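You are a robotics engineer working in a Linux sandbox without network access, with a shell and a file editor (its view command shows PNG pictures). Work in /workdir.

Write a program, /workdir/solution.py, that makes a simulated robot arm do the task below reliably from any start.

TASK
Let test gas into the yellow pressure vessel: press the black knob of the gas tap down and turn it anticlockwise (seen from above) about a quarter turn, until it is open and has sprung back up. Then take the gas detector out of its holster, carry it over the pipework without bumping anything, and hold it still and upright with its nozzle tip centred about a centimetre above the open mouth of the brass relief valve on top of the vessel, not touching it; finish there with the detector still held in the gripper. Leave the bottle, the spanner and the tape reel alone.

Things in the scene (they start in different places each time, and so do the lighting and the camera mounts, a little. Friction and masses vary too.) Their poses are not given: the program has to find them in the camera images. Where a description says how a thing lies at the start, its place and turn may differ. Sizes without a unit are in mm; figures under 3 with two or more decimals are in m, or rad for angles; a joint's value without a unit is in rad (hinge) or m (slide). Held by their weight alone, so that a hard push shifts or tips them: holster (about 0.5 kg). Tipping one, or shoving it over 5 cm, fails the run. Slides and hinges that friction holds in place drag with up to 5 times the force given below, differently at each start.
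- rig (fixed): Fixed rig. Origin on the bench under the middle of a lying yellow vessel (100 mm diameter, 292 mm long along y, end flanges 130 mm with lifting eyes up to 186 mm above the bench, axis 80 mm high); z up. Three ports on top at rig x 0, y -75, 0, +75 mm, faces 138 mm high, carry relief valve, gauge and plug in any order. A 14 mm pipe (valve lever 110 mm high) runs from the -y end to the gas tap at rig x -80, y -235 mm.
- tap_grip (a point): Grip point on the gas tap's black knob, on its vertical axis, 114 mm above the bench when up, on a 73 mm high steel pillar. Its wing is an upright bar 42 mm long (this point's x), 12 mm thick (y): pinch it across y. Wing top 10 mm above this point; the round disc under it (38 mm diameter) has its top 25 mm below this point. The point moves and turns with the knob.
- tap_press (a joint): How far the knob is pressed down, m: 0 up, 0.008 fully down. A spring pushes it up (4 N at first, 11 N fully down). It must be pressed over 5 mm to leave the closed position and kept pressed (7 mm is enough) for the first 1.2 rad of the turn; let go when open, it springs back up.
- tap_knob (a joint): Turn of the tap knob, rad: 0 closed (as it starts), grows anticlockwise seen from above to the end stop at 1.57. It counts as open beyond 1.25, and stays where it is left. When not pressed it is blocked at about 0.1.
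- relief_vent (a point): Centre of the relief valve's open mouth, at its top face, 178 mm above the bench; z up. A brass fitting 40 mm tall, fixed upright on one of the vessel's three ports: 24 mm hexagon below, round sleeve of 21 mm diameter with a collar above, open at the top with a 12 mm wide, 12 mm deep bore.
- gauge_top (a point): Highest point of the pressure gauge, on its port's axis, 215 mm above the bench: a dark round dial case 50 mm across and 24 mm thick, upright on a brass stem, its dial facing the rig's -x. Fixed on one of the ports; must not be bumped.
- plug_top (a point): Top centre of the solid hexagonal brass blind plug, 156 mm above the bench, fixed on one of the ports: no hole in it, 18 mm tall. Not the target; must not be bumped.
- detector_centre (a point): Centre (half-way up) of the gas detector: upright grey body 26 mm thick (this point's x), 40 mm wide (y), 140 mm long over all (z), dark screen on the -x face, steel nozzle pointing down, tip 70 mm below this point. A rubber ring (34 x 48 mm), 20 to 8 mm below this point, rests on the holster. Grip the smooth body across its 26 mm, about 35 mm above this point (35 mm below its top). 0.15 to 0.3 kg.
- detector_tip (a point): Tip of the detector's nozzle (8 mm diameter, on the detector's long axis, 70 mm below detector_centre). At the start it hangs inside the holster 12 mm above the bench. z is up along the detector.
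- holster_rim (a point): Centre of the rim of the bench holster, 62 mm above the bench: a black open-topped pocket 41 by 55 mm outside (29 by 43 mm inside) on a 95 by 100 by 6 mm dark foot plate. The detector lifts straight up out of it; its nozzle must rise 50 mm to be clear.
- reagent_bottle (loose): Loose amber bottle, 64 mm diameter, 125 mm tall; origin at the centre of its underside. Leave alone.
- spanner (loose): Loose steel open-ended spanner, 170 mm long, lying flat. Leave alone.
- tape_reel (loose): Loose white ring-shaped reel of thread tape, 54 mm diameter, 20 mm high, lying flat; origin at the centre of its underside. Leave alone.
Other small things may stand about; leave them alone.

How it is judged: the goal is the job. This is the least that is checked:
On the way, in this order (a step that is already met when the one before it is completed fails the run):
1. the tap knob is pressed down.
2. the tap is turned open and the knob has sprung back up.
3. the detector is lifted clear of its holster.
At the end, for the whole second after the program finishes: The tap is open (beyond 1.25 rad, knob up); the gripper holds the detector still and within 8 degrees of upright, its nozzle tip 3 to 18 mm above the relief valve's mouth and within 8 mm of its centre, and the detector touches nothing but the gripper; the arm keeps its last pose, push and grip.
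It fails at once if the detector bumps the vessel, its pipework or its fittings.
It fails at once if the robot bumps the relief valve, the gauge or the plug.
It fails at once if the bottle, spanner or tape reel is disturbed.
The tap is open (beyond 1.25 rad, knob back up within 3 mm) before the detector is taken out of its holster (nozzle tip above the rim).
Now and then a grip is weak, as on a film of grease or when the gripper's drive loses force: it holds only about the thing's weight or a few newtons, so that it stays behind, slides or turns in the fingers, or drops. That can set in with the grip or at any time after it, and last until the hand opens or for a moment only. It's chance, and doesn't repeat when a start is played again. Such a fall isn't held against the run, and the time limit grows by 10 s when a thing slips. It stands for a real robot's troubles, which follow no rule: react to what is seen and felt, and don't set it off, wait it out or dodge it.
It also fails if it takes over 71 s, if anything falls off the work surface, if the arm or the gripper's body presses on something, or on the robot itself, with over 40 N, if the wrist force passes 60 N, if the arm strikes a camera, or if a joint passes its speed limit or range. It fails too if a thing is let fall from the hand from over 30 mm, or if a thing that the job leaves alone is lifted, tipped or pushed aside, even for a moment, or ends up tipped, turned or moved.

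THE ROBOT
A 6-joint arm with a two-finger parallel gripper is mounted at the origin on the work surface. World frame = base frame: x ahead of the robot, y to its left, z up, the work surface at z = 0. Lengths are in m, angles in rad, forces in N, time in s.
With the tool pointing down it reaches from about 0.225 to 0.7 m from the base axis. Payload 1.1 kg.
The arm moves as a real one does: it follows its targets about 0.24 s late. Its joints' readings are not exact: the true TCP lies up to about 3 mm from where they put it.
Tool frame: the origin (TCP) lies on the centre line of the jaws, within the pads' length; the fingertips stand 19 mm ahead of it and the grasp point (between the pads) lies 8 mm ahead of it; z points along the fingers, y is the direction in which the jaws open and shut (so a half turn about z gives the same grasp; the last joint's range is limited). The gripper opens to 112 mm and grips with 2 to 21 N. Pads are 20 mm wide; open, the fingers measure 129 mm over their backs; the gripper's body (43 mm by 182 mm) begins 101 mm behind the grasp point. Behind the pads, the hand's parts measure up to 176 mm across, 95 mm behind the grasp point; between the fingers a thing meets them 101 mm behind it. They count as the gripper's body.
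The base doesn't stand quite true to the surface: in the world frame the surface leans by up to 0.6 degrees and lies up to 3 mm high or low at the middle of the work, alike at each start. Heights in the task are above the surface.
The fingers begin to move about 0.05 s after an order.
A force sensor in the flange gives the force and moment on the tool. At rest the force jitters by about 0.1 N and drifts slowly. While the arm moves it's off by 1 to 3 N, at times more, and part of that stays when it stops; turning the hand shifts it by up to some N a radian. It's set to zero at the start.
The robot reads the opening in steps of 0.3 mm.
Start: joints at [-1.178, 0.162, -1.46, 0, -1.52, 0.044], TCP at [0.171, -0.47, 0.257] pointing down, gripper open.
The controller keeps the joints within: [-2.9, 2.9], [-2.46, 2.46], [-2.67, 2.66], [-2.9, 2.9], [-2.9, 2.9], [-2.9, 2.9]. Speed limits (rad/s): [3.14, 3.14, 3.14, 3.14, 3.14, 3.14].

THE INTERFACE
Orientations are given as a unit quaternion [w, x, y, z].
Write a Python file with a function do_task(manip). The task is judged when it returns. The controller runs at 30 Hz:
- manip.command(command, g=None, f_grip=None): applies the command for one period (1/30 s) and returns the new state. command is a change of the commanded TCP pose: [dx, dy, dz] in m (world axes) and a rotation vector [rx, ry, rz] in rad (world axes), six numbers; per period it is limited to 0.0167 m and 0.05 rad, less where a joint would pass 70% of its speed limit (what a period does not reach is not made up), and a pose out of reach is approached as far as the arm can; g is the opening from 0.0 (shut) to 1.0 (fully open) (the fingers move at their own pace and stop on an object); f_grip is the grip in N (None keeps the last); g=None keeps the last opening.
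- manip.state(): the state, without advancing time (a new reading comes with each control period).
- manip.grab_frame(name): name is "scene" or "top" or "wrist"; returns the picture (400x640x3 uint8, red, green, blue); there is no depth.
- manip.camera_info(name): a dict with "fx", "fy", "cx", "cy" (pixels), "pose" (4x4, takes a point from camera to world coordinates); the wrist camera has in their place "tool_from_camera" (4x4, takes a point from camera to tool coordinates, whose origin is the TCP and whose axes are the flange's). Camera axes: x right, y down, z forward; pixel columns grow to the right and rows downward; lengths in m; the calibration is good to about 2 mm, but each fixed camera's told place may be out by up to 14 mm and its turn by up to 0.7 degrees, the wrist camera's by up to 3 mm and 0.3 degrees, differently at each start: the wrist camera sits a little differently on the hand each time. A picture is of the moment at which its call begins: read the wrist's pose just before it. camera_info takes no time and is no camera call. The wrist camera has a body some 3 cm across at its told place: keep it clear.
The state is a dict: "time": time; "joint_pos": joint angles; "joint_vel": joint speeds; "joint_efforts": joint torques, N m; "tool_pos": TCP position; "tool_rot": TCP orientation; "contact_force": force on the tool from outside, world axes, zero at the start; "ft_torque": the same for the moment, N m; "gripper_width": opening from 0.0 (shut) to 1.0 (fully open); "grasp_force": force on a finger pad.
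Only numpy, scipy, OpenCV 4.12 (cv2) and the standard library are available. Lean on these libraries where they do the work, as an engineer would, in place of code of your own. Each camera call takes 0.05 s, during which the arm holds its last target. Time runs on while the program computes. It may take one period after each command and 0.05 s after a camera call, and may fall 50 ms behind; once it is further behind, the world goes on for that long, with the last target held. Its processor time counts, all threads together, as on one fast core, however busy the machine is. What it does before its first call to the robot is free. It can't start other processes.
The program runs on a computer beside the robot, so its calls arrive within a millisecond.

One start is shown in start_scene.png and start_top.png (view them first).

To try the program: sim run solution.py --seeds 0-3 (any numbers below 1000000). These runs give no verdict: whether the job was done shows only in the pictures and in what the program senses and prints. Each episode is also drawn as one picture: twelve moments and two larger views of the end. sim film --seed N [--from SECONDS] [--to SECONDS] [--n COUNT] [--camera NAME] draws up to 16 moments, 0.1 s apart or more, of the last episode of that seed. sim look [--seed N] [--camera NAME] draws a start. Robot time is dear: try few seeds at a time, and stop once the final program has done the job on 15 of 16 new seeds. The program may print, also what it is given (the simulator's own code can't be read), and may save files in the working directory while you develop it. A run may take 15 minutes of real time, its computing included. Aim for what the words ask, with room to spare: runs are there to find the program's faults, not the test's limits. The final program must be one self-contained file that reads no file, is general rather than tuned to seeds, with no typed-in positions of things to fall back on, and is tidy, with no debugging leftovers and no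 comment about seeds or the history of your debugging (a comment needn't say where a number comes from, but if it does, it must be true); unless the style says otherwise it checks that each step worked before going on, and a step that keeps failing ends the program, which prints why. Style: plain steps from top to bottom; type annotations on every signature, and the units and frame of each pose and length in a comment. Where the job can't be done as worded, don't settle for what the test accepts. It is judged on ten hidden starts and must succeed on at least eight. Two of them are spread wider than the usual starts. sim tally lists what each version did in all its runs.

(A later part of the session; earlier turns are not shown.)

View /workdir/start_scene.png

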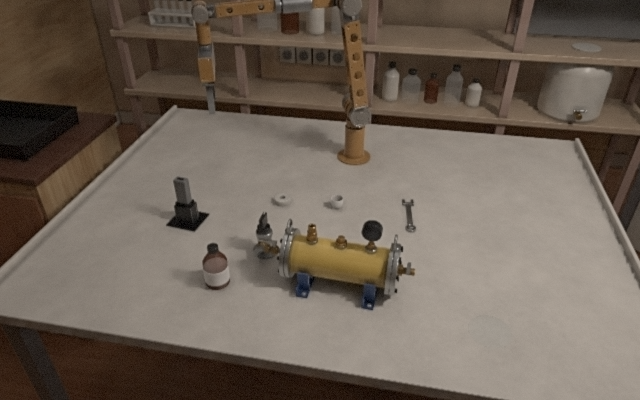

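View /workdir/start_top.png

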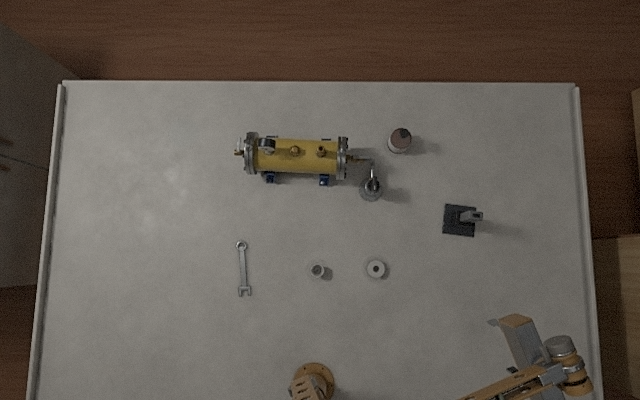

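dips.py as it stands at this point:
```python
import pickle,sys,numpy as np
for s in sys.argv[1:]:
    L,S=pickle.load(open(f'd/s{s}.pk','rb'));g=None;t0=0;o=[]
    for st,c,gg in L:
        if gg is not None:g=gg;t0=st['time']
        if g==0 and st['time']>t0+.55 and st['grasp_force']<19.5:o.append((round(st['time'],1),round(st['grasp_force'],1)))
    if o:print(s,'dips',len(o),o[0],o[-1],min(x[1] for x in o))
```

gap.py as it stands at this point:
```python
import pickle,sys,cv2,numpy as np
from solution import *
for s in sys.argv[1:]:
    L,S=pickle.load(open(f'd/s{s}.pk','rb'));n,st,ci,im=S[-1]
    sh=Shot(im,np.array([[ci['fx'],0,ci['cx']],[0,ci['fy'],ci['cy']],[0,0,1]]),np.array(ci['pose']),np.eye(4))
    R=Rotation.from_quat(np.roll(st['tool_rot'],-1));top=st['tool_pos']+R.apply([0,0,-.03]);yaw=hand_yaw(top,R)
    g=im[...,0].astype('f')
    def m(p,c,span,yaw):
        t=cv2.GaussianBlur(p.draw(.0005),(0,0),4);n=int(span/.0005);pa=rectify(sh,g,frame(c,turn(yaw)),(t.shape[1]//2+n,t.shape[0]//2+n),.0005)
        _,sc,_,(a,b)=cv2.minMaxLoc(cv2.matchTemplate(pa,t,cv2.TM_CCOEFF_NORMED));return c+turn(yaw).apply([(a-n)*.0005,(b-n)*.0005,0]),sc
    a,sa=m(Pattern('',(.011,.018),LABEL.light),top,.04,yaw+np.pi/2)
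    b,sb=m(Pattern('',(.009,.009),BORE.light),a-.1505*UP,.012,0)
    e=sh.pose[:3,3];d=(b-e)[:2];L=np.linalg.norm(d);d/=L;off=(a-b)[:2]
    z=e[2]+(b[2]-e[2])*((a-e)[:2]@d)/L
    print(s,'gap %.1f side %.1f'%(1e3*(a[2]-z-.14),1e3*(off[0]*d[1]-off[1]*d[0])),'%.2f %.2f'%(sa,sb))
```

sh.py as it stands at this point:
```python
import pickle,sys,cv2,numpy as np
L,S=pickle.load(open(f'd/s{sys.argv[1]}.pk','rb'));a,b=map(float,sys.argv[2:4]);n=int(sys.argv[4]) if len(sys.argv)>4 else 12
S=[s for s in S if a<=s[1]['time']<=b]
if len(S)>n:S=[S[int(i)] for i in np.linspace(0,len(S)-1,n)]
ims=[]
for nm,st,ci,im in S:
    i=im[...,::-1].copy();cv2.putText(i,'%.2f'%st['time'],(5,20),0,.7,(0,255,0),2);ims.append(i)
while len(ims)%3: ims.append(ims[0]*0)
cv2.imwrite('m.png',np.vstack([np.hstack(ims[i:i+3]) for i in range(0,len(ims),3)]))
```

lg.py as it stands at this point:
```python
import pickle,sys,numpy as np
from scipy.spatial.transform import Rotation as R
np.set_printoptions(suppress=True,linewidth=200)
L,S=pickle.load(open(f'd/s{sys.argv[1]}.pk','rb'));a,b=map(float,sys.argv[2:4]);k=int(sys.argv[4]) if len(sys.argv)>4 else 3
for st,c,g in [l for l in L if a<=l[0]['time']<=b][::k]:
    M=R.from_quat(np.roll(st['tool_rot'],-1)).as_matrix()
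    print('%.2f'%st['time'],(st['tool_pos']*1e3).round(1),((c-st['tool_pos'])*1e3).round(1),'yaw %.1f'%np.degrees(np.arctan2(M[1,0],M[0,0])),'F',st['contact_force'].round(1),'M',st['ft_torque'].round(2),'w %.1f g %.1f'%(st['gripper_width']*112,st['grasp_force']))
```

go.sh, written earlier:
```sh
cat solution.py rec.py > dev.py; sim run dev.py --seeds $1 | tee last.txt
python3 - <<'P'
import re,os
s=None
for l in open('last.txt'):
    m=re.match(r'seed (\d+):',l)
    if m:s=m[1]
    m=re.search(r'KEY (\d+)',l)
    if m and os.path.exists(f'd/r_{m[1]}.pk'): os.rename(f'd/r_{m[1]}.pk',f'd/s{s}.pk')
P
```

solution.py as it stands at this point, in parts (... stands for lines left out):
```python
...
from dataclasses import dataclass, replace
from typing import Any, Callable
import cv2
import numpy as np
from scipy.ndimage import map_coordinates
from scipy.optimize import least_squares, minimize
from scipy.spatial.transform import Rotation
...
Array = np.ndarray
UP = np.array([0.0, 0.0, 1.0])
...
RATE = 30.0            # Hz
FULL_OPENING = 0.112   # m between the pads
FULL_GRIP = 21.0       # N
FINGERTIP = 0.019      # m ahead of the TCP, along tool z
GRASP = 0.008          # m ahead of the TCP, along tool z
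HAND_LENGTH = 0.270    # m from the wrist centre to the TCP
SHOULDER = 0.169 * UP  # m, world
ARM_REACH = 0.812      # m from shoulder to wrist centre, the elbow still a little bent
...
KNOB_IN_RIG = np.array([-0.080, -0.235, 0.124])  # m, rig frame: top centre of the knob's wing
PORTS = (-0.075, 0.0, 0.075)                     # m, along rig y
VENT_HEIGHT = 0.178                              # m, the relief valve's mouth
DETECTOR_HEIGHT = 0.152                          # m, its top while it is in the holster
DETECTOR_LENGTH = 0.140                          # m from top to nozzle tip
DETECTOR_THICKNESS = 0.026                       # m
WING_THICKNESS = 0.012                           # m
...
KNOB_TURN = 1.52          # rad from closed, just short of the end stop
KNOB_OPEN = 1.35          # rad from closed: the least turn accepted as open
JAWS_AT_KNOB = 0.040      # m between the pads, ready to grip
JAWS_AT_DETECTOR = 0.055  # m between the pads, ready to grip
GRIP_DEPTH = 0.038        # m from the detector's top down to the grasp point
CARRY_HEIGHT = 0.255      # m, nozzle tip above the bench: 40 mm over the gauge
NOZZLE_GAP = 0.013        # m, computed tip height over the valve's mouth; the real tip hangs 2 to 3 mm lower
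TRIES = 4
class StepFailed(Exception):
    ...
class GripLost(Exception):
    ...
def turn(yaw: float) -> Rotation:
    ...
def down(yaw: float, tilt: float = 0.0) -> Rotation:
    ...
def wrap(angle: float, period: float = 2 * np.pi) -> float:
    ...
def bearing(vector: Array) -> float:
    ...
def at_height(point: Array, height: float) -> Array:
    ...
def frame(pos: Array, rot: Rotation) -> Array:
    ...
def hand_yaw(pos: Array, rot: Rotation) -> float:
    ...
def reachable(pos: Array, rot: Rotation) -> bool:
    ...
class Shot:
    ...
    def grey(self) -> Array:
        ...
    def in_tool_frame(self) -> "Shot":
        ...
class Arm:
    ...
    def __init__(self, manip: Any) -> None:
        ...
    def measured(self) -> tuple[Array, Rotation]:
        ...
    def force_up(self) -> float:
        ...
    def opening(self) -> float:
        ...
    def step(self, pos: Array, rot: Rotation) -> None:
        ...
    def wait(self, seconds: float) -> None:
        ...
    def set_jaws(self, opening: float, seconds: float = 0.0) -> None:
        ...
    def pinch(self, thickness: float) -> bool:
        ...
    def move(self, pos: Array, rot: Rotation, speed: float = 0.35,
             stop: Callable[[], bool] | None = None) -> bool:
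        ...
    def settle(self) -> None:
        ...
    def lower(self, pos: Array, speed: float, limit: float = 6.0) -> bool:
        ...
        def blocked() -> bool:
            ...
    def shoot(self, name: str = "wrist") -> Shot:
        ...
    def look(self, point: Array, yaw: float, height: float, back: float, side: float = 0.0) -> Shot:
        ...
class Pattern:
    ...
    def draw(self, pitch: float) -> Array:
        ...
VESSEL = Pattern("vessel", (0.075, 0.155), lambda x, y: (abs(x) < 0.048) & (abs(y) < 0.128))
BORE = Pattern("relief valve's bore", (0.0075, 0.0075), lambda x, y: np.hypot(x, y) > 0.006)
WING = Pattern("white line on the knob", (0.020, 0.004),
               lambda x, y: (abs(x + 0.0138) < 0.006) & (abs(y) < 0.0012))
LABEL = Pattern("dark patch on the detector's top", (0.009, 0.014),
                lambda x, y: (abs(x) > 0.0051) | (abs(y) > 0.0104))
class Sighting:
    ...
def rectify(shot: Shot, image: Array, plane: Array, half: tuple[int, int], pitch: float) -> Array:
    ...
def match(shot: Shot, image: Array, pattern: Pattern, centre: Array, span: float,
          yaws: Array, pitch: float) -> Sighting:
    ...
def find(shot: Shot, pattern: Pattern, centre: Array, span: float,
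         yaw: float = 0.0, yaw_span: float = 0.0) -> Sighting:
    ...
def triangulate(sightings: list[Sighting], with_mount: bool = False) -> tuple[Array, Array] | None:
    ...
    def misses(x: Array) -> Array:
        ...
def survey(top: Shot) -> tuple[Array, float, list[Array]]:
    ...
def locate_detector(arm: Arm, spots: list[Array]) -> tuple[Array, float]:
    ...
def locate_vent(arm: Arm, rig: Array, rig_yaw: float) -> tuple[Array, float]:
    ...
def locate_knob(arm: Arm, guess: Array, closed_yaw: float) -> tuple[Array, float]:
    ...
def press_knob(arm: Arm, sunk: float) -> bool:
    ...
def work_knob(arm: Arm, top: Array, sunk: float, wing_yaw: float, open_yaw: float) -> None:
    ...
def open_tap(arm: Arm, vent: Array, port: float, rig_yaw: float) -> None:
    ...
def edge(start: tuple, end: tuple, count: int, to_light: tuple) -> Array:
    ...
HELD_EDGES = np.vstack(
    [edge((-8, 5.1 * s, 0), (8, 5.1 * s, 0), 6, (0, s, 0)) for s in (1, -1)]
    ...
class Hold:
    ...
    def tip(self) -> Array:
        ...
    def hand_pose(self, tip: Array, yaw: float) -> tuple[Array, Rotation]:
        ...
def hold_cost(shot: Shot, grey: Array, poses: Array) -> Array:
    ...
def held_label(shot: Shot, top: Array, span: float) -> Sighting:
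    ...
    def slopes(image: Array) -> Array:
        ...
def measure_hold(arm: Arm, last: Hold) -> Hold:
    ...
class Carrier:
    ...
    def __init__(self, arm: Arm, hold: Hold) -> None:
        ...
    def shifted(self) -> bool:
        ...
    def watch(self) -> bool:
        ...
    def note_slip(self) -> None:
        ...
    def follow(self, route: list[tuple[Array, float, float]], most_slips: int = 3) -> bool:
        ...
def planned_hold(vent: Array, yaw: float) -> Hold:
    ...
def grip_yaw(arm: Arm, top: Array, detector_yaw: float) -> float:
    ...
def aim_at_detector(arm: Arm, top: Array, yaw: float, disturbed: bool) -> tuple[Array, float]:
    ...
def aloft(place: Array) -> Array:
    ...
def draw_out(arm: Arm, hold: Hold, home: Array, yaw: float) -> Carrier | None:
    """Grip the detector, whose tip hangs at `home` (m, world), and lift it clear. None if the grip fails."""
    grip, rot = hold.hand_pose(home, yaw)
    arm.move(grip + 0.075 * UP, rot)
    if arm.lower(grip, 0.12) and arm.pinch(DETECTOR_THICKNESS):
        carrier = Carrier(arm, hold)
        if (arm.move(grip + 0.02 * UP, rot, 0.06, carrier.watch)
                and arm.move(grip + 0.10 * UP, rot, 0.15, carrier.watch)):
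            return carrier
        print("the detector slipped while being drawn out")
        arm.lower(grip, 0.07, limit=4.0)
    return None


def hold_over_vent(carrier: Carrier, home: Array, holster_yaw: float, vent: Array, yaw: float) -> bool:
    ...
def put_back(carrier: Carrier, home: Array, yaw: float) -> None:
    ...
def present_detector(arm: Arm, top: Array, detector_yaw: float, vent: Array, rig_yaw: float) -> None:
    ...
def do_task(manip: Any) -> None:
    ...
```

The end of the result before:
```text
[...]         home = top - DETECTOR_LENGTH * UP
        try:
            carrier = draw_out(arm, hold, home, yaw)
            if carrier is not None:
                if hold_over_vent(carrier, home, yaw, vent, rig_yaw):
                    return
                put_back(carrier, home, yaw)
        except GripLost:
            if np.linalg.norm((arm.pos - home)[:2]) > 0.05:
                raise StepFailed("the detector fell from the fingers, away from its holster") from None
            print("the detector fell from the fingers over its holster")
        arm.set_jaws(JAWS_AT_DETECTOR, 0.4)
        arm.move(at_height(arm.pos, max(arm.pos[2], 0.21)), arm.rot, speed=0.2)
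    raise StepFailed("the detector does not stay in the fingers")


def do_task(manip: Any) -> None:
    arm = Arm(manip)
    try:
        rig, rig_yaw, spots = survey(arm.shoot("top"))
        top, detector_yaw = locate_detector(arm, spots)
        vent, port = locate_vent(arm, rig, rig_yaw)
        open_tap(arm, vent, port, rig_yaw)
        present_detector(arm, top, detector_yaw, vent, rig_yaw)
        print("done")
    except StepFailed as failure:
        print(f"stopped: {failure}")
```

```bash
cd /workdir; python3 - <<'E'
s=open('solution.py').read()
a='''        arm.lower(grip, 0.07, limit=4.0)
'''
assert a in s
s=s.replace(a,'''        if arm.opening() > DETECTOR_THICKNESS - 0.003:  # still between the pads: set it down first
            arm.lower(grip, 0.07, limit=4.0)
''')
open('solution.py','w').write(s)
E
md5sum solution.py; bash go.sh 200-205 | grep -v "drawn\|tri\|printed"; python3 dips.py $(seq 200 205); python3 gap.py $(seq 200 205)
```

```text
0d55679e44bd81121d5d383d8e869860  solution.py
seed 200: ran (39.86 s, 0.12 s of it while the program computed)
  peaks (forces smoothed over 0.04 s; joint_speed as a share of its limit): {'wrist_N': 24.49, 'joint_speed': 0.41}
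    knob: turned 1.51 rad, 1.6 mm down
    nozzle tip: [ 0.5 -0.3 13.3] mm from the valve's mouth
    done
    KEY 38016613 t 38.5
seed 201: ran (42.51 s, 0.17 s of it while the program computed)
  peaks (forces smoothed over 0.04 s; joint_speed as a share of its limit): {'wrist_N': 25.41, 'joint_speed': 0.4}
    knob: turned 1.51 rad, 2.0 mm down
    nozzle tip: [ 0.5 -0.4 13.3] mm from the valve's mouth
    done
    KEY 37556225 t 41.1
seed 202: ran (37.8 s, 0.17 s of it while the program computed)
  peaks (forces smoothed over 0.04 s; joint_speed as a share of its limit): {'wrist_N': 27.57, 'joint_speed': 0.45}
    knob: turned 1.51 rad, 1.1 mm down
    nozzle tip: [ 0.4 -0.4 13.1] mm from the valve's mouth
    done
    KEY 37389697 t 36.4
seed 203: ran (40.76 s, 0.17 s of it while the program computed)
  peaks (forces smoothed over 0.04 s; joint_speed as a share of its limit): {'wrist_N': 24.48, 'joint_speed': 0.41}
    knob: turned 1.51 rad, 1.0 mm down
    nozzle tip: [-0.2 -0.6 13.3] mm from the valve's mouth
    done
    KEY 39419992 t 39.3
seed 204: ran (42.71 s, 0.12 s of it while the program computed)
  peaks (forces smoothed over 0.04 s; joint_speed as a share of its limit): {'wrist_N': 25.26, 'joint_speed': 0.4}
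    knob: turned 1.51 rad, 2.1 mm down
    nozzle tip: [ 0.4 -0.2 13.3] mm from the valve's mouth
    done
    KEY 36224138 t 41.3
seed 205: ran (38.19 s, 0.06 s of it while the program computed)
  peaks (forces smoothed over 0.04 s; joint_speed as a share of its limit): {'wrist_N': 26.65, 'joint_speed': 0.45}
    knob: turned 1.51 rad, -2.7 mm down
    nozzle tip: [ 0.5 -0.4 13.1] mm from the valve's mouth
    done
    KEY 38365604 t 36.8
6 run
200 gap 13.9 side 2.3 0.80 0.94
201 gap 10.1 side 0.0 0.76 0.92
202 gap 9.7 side 1.3 0.80 0.88
203 gap 11.3 side -0.4 0.80 0.88
204 gap 11.9 side 0.2 0.77 0.89
205 gap 15.4 side -0.5 0.83 0.79
```

```bash
cd /workdir; grep "tri\|^seed.*ran" last.txt; python3 sh.py 205 0 25 12; python3 lg.py 205 13 18 8
```

View /workdir/m.png

```text
seed 200: ran (39.86 s, 0.12 s of it while the program computed)
      tri [0.98, 0.99, 0.98] [-26.9 -26.9 -26.9] (array([ 611.7, -294.4,  148. ]), array([-0.2,  0.4]))
      tri [0.77, 0.85, 0.86] [0. 0. 0.] (array([603.6, 228. , 175.7]), '')
      tri [0.92, 0.94] [-9.5 -6.3] (array([498.1,   1.9, 122. ]), '')
      tri [0.95, 0.97] [80.6 80.6] (array([497.3,   3.1, 120.4]), '')
seed 201: ran (42.51 s, 0.17 s of it while the program computed)
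      tri [0.98, 0.99, 0.99] [29.5 29.5 29.5] (array([ 524.5, -423.1,  147.8]), array([ 1. , -0.6]))
      tri [0.92, 0.94, 0.91] [0. 0. 0.] (array([686.5, 211. , 174.2]), '')
      tri [0.9, 0.9] [2.6 1.1] (array([ 637.2, -106.9,  120.7]), '')
      tri [0.9, 0.93] [91.6 92.7] (array([ 635.6, -105.6,  118.7]), '')
seed 202: ran (37.8 s, 0.17 s of it while the program computed)
      tri [0.98, 0.97, 0.98] [-46.7 -46.7 -46.7] (array([ 376.8, -453.7,  148.1]), array([2.9, 0.4]))
      tri [0.96, 0.94, 0.95] [0. 0. 0.] (array([479.7,  21.9, 174.6]), '')
      tri [0.9, 0.96] [5.4 7.2] (array([ 434.4, -223.8,  121.6]), '')
      tri [0.88, 0.86] [95.1 95.1] (array([ 433. , -222.9,  120.6]), '')
seed 203: ran (40.76 s, 0.17 s of it while the program computed)
      tri [0.98, 0.97, 0.99] [20.3 20.3 20.3] (array([ 338.8, -305.1,  148.2]), array([ 1.2, -1. ]))
      tri [0.89, 0.92, 0.95] [0. 0. 0.] (array([665.9,  94.3, 171.7]), '')
      tri [0.9, 0.94] [-7.4 -6.6] (array([573.5, -59.4, 119.2]), '')
      tri [0.91, 0.92] [81.5 82.4] (array([572.6, -58.3, 118.2]), '')
seed 204: ran (42.71 s, 0.12 s of it while the program computed)
      tri [0.98, 0.99, 0.99] [11.5 11.5 11.5] (array([ 491.3, -306.5,  148.6]), array([1.3, 0.2]))
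      tri [0.92, 0.94, 0.92] [0. 0. 0.] (array([551. , 359.1, 176.3]), '')
      tri [0.97, 0.91] [-5.2 -8.6] (array([445.1,  55.9, 122.8]), '')
      tri [0.96, 0.93] [82. 82.] (array([443.9,  56.9, 120.7]), '')
seed 205: ran (38.19 s, 0.06 s of it while the program computed)
      tri [0.99, 0.98, 0.98] [-32.1 -32.1 -32.1] (array([ 368.4, -265.4,  151.7]), array([-1.6,  0.7]))
      tri [0.92, 0.9, 0.91] [0. 0. 0.] (array([579. , 185.1, 177. ]), '')
      tri [0.86, 0.92] [-9.2 -7.4] (array([ 466.9, -116.6,  123.1]), '')
      tri [0.85, 0.85] [80.9 80.6] (array([ 466.2, -115.4,  125.7]), '')
13.03 [ 400.1 -107.5  197.4] [28.5 -4.2 -7.2] yaw -5.8 F [-0.9  1.2  0.4] M [ 0.02  0.06 -0.01] w 39.9 g 0.0
13.29 [ 440.6 -112.4  185.5] [ 36.1  -6.  -10.5] yaw -5.7 F [-0.6  0.4 -0.6] M [ 0.01  0.01 -0.01] w 39.9 g 0.0
13.56 [ 470.8 -116.8  175.8] [ 5.9 -1.6 -0.8] yaw -5.8 F [-0.2  1.2  0.3] M [ 0.01 -0.02 -0.02] w 39.9 g 0.0
13.88 [ 476.8 -117.9  175.3] [-0.2 -0.5 -0.4] yaw -5.8 F [-0.6  1.   0.3] M [0.02 0.03 0.  ] w 39.9 g 0.0
14.14 [ 476.1 -117.8  174.2] [-6.4  0.7 -6.3] yaw -5.8 F [0.1 1.1 0.4] M [ 0.01 -0.01 -0.02] w 39.9 g 0.0
14.41 [ 468.9 -116.7  167.3] [-2.   0.1 -2.3] yaw -5.8 F [-1.1  1.6  0.4] M [ 0.04  0.09 -0.04] w 39.9 g 0.0
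14.68 [ 467.5 -116.7  165. ] [-0.7  0.1 -7.7] yaw -5.8 F [0.2 1.2 0.5] M [ 0.02  0.01 -0.03] w 39.9 g 0.0
14.94 [ 467.7 -116.7  152.5] [ -0.8   0.1 -23.9] yaw -5.8 F [0.2 1.4 0.9] M [ 0.03  0.   -0.03] w 39.9 g 0.0
15.21 [ 467.3 -116.6  126. ] [ -0.4   0.  -15. ] yaw -5.8 F [ 0.8  0.7 -0. ] M [ 0.01 -0.01 -0.03] w 39.9 g 0.0
15.47 [ 467.3 -116.6  113.7] [-0.4  0.  -2.6] yaw -5.8 F [-0.3  1.4  0.5] M [ 0.03  0.01 -0.02] w 39.9 g 0.0
15.74 [ 467.4 -116.6  111.7] [-0.5  0.1 -0.6] yaw -5.8 F [-0.4  1.5  0.5] M [ 0.03 -0.   -0.02] w 39.6 g 0.0
16.01 [ 467.4 -116.3  111.3] [-0.5 -0.3 -0.3] yaw -6.1 F [-0.5  2.6  0.5] M [ 0.18 -0.02 -0.18] w 12.1 g 20.9
16.27 [ 467.4 -116.3  111.3] [-0.5 -0.3 -0.3] yaw -6.1 F [-0.3  2.5  1.1] M [ 0.35  0.01 -0.06] w 12.1 g 20.9
16.54 [ 467.4 -116.3  111.3] [-0.5 -0.3 -1.7] yaw -6.0 F [-0.4  2.9  1.9] M [ 0.47  0.06 -0.08] w 12.1 g 20.9
16.81 [ 467.4 -116.3  110. ] [-0.5 -0.3 -2.9] yaw -5.9 F [-1.6  3.6  4.8] M [ 0.66  0.28 -0.13] w 12.1 g 20.9
17.07 [ 467.4 -116.3  107.9] [-0.5 -0.3 -3.1] yaw -5.8 F [-1.8  4.2  6.1] M [ 0.78  0.42 -0.16] w 12.1 g 20.9
17.34 [ 467.4 -116.3  106.1] [-0.5 -0.3 -3.8] yaw -5.8 F [-2.4  4.8  7.9] M [ 0.83  0.57 -0.17] w 12.1 g 20.9
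17.61 [ 467.4 -116.3  104.4] [-0.5 -0.3 -4.5] yaw -5.8 F [-3.2  5.   9.4] M [ 0.89  0.73 -0.17] w 12.1 g 20.9
17.88 [ 467.4 -116.3  103.1] [-0.6 -0.3 -5.6] yaw -5.8 F [-4.2  5.5 12.4] M [ 1.    1.02 -0.17] w 12.1 g 20.9
```

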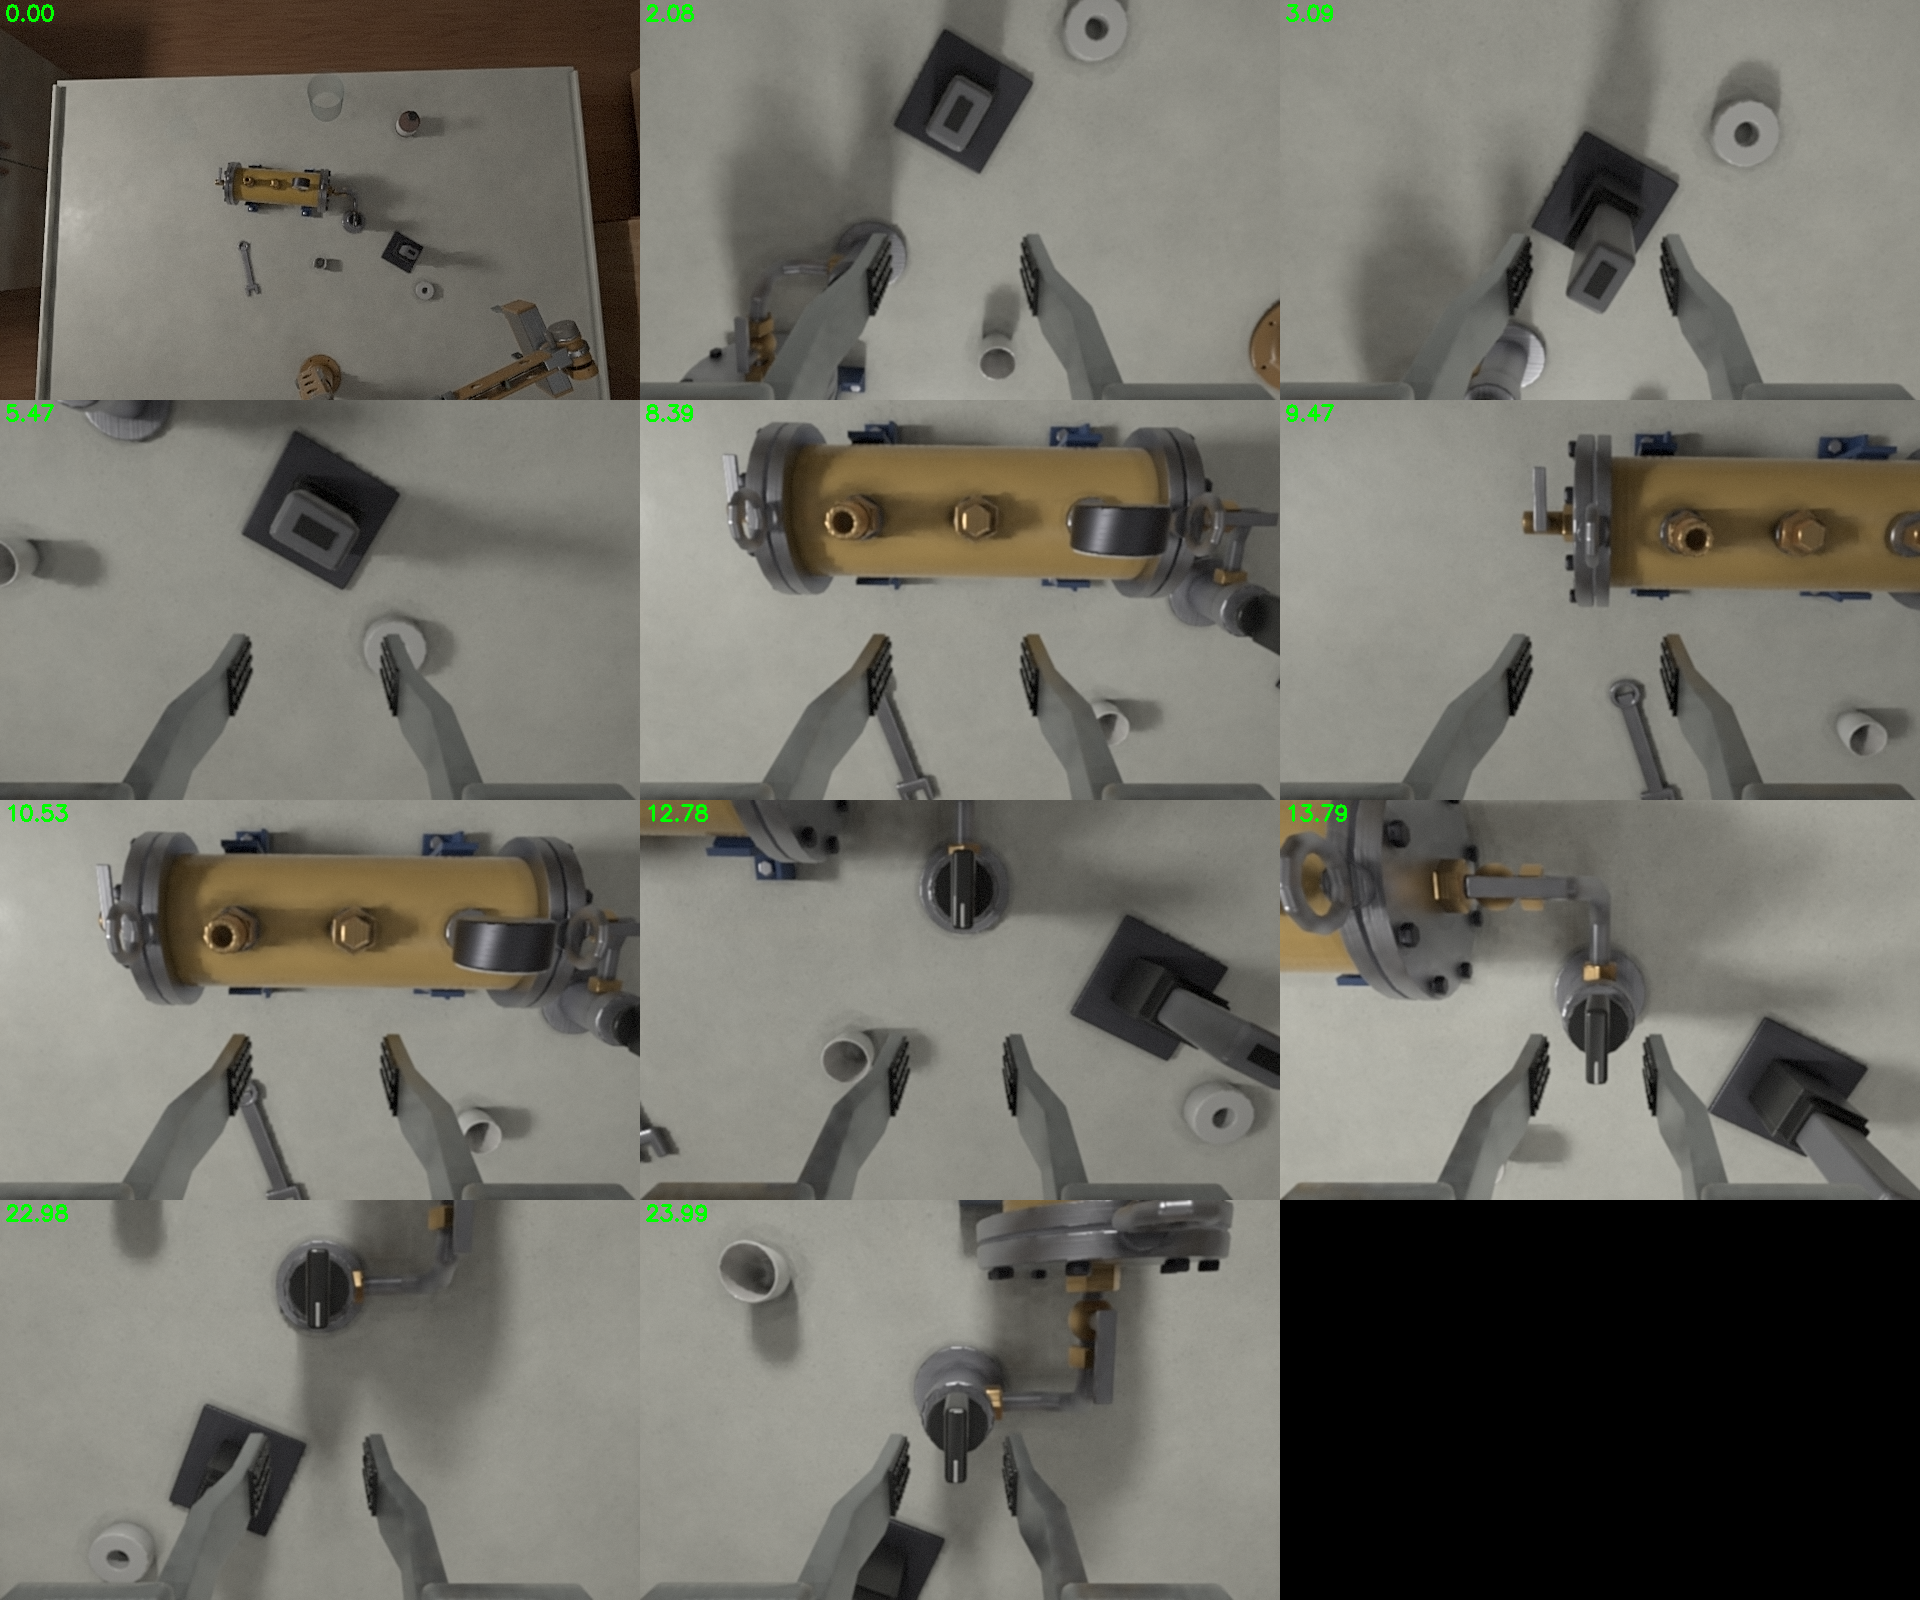

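```bash
cd /workdir; cat > bo.py <<'E'
import pickle,glob,sys
from solution import *
import solution as S
np.set_printoptions(suppress=True,precision=2,linewidth=200)
def mk(x):
    n,st,ci,im=x;K=np.array([[ci['fx'],0,ci['cx']],[0,ci['fy'],ci['cy']],[0,0,1]])
    T=frame(st['tool_pos'],Rotation.from_quat(np.roll(st['tool_rot'],-1)))
    return Shot(im,K,T@ci['tool_from_camera'] if n=='wrist' else np.array(ci['pose']),T)
ims=[]
for f in sorted(glob.glob('d/s*.pk')):
    L,Sh=pickle.load(open(f,'rb'));rig,yaw,sp=survey(mk(Sh[0]));sh=mk(Sh[4]);o=[]
    for P in (BORE,Pattern('',(.0066,.0066),lambda x,y:np.hypot(x,y)>.0058)):
        r=sorted([find(sh,P,rig+turn(yaw).apply([0,y,VENT_HEIGHT]),.03) for y in PORTS],key=lambda s:-s.score)
        o.append(np.array([x.score for x in r]+[find(mk(Sh[k]),P,r[0].point,.01).score for k in (5,6)]))
    def con(s):
        p=rectify(sh,sh.grey(),frame(s.point,turn(0)),(20,20),.0005);d=np.hypot(*(np.indices(p.shape)-20))*.5
        return np.median(p[d<4.5])/np.median(p[(d>7)&(d<9)])
    print(f,*o,np.array([con(x) for x in r]))
    ims.append(cv2.convertScaleAbs(rectify(sh,sh.image,frame(r[0].point,turn(0)),(100,100),.0002)[...,::-1],alpha=1.5));cv2.putText(ims[-1],f[3:-3],(3,15),0,.5,(0,0,255))
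while len(ims)%7:ims.append(ims[0]*0)
cv2.imwrite('m.png',np.vstack([np.hstack(ims[i:i+7]) for i in range(0,len(ims),7)]))
E
python3 bo.py
```

View /workdir/m.png

```text
d/s0.pk [0.95 0.67 0.58 0.95 0.95] [0.95 0.67 0.54 0.95 0.95] [0.31 0.76 0.81]
d/s1.pk [0.94 0.61 0.54 0.94 0.95] [0.95 0.64 0.57 0.94 0.95] [0.44 0.94 0.94]
d/s10.pk [0.96 0.73 0.6  0.96 0.95] [0.97 0.73 0.6  0.97 0.96] [0.28 0.5  0.71]
d/s100.pk [0.93 0.61 0.6  0.94 0.93] [0.93 0.62 0.59 0.94 0.92] [0.41 0.56 0.51]
d/s101.pk [0.95 0.71 0.58 0.95 0.95] [0.95 0.69 0.58 0.95 0.95] [0.3  0.39 0.78]
d/s102.pk [0.9  0.76 0.69 0.89 0.94] [0.89 0.8  0.7  0.84 0.93] [0.28 0.87 0.63]
d/s103.pk [0.94 0.67 0.56 0.88 0.93] [0.93 0.67 0.59 0.92 0.93] [0.38 0.61 0.85]
d/s104.pk [0.93 0.62 0.6  0.95 0.95] [0.93 0.64 0.62 0.95 0.94] [0.4  0.95 0.74]
d/s105.pk [0.96 0.61 0.59 0.94 0.95] [0.95 0.61 0.59 0.92 0.95] [0.36 0.7  0.72]
d/s11.pk [0.95 0.62 0.6  0.94 0.96] [0.95 0.61 0.6  0.93 0.96] [0.29 0.46 0.7 ]
d/s12.pk [0.94 0.58 0.54 0.88 0.94] [0.95 0.57 0.54 0.89 0.95] [0.29 0.64 0.41]
d/s2.pk [0.95 0.7  0.69 0.95 0.95] [0.95 0.71 0.69 0.95 0.96] [0.27 0.47 0.67]
d/s200.pk [0.77 0.66 0.66 0.85 0.86] [0.77 0.66 0.66 0.81 0.86] [0.23 0.53 0.48]
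d/s201.pk [0.92 0.62 0.62 0.94 0.91] [0.91 0.62 0.62 0.93 0.91] [0.34 0.75 0.68]
d/s202.pk [0.95 0.61 0.6  0.94 0.95] [0.96 0.64 0.59 0.94 0.95] [0.25 0.77 0.76]
d/s203.pk [0.89 0.66 0.63 0.92 0.95] [0.93 0.65 0.64 0.95 0.95] [0.33 0.77 0.76]
d/s204.pk [0.92 0.69 0.6  0.94 0.92] [0.92 0.69 0.61 0.93 0.91] [0.18 0.57 0.77]
d/s205.pk [0.92 0.68 0.56 0.9  0.91] [0.92 0.7  0.6  0.9  0.91] [0.25 0.56 0.97]
d/s3.pk [0.93 0.73 0.61 0.93 0.95] [0.94 0.73 0.61 0.94 0.94] [0.31 0.35 0.74]
d/s4.pk [0.93 0.7  0.63 0.94 0.93] [0.95 0.69 0.66 0.95 0.94] [0.23 0.52 0.79]
d/s5.pk [0.94 0.6  0.59 0.92 0.94] [0.95 0.65 0.58 0.92 0.94] [0.31 0.59 0.4 ]
d/s6.pk [0.92 0.62 0.59 0.93 0.93] [0.9  0.63 0.61 0.91 0.93] [0.3  0.76 0.73]
d/s7.pk [0.9  0.72 0.58 0.93 0.92] [0.92 0.72 0.55 0.94 0.93] [0.33 0.39 0.73]
d/s8.pk [0.96 0.73 0.6  0.93 0.95] [0.96 0.73 0.64 0.94 0.94] [0.22 0.46 0.77]
d/s9.pk [0.9  0.61 0.57 0.9  0.9 ] [0.9  0.6  0.58 0.89 0.9 ] [0.47 0.9  0.59]
```

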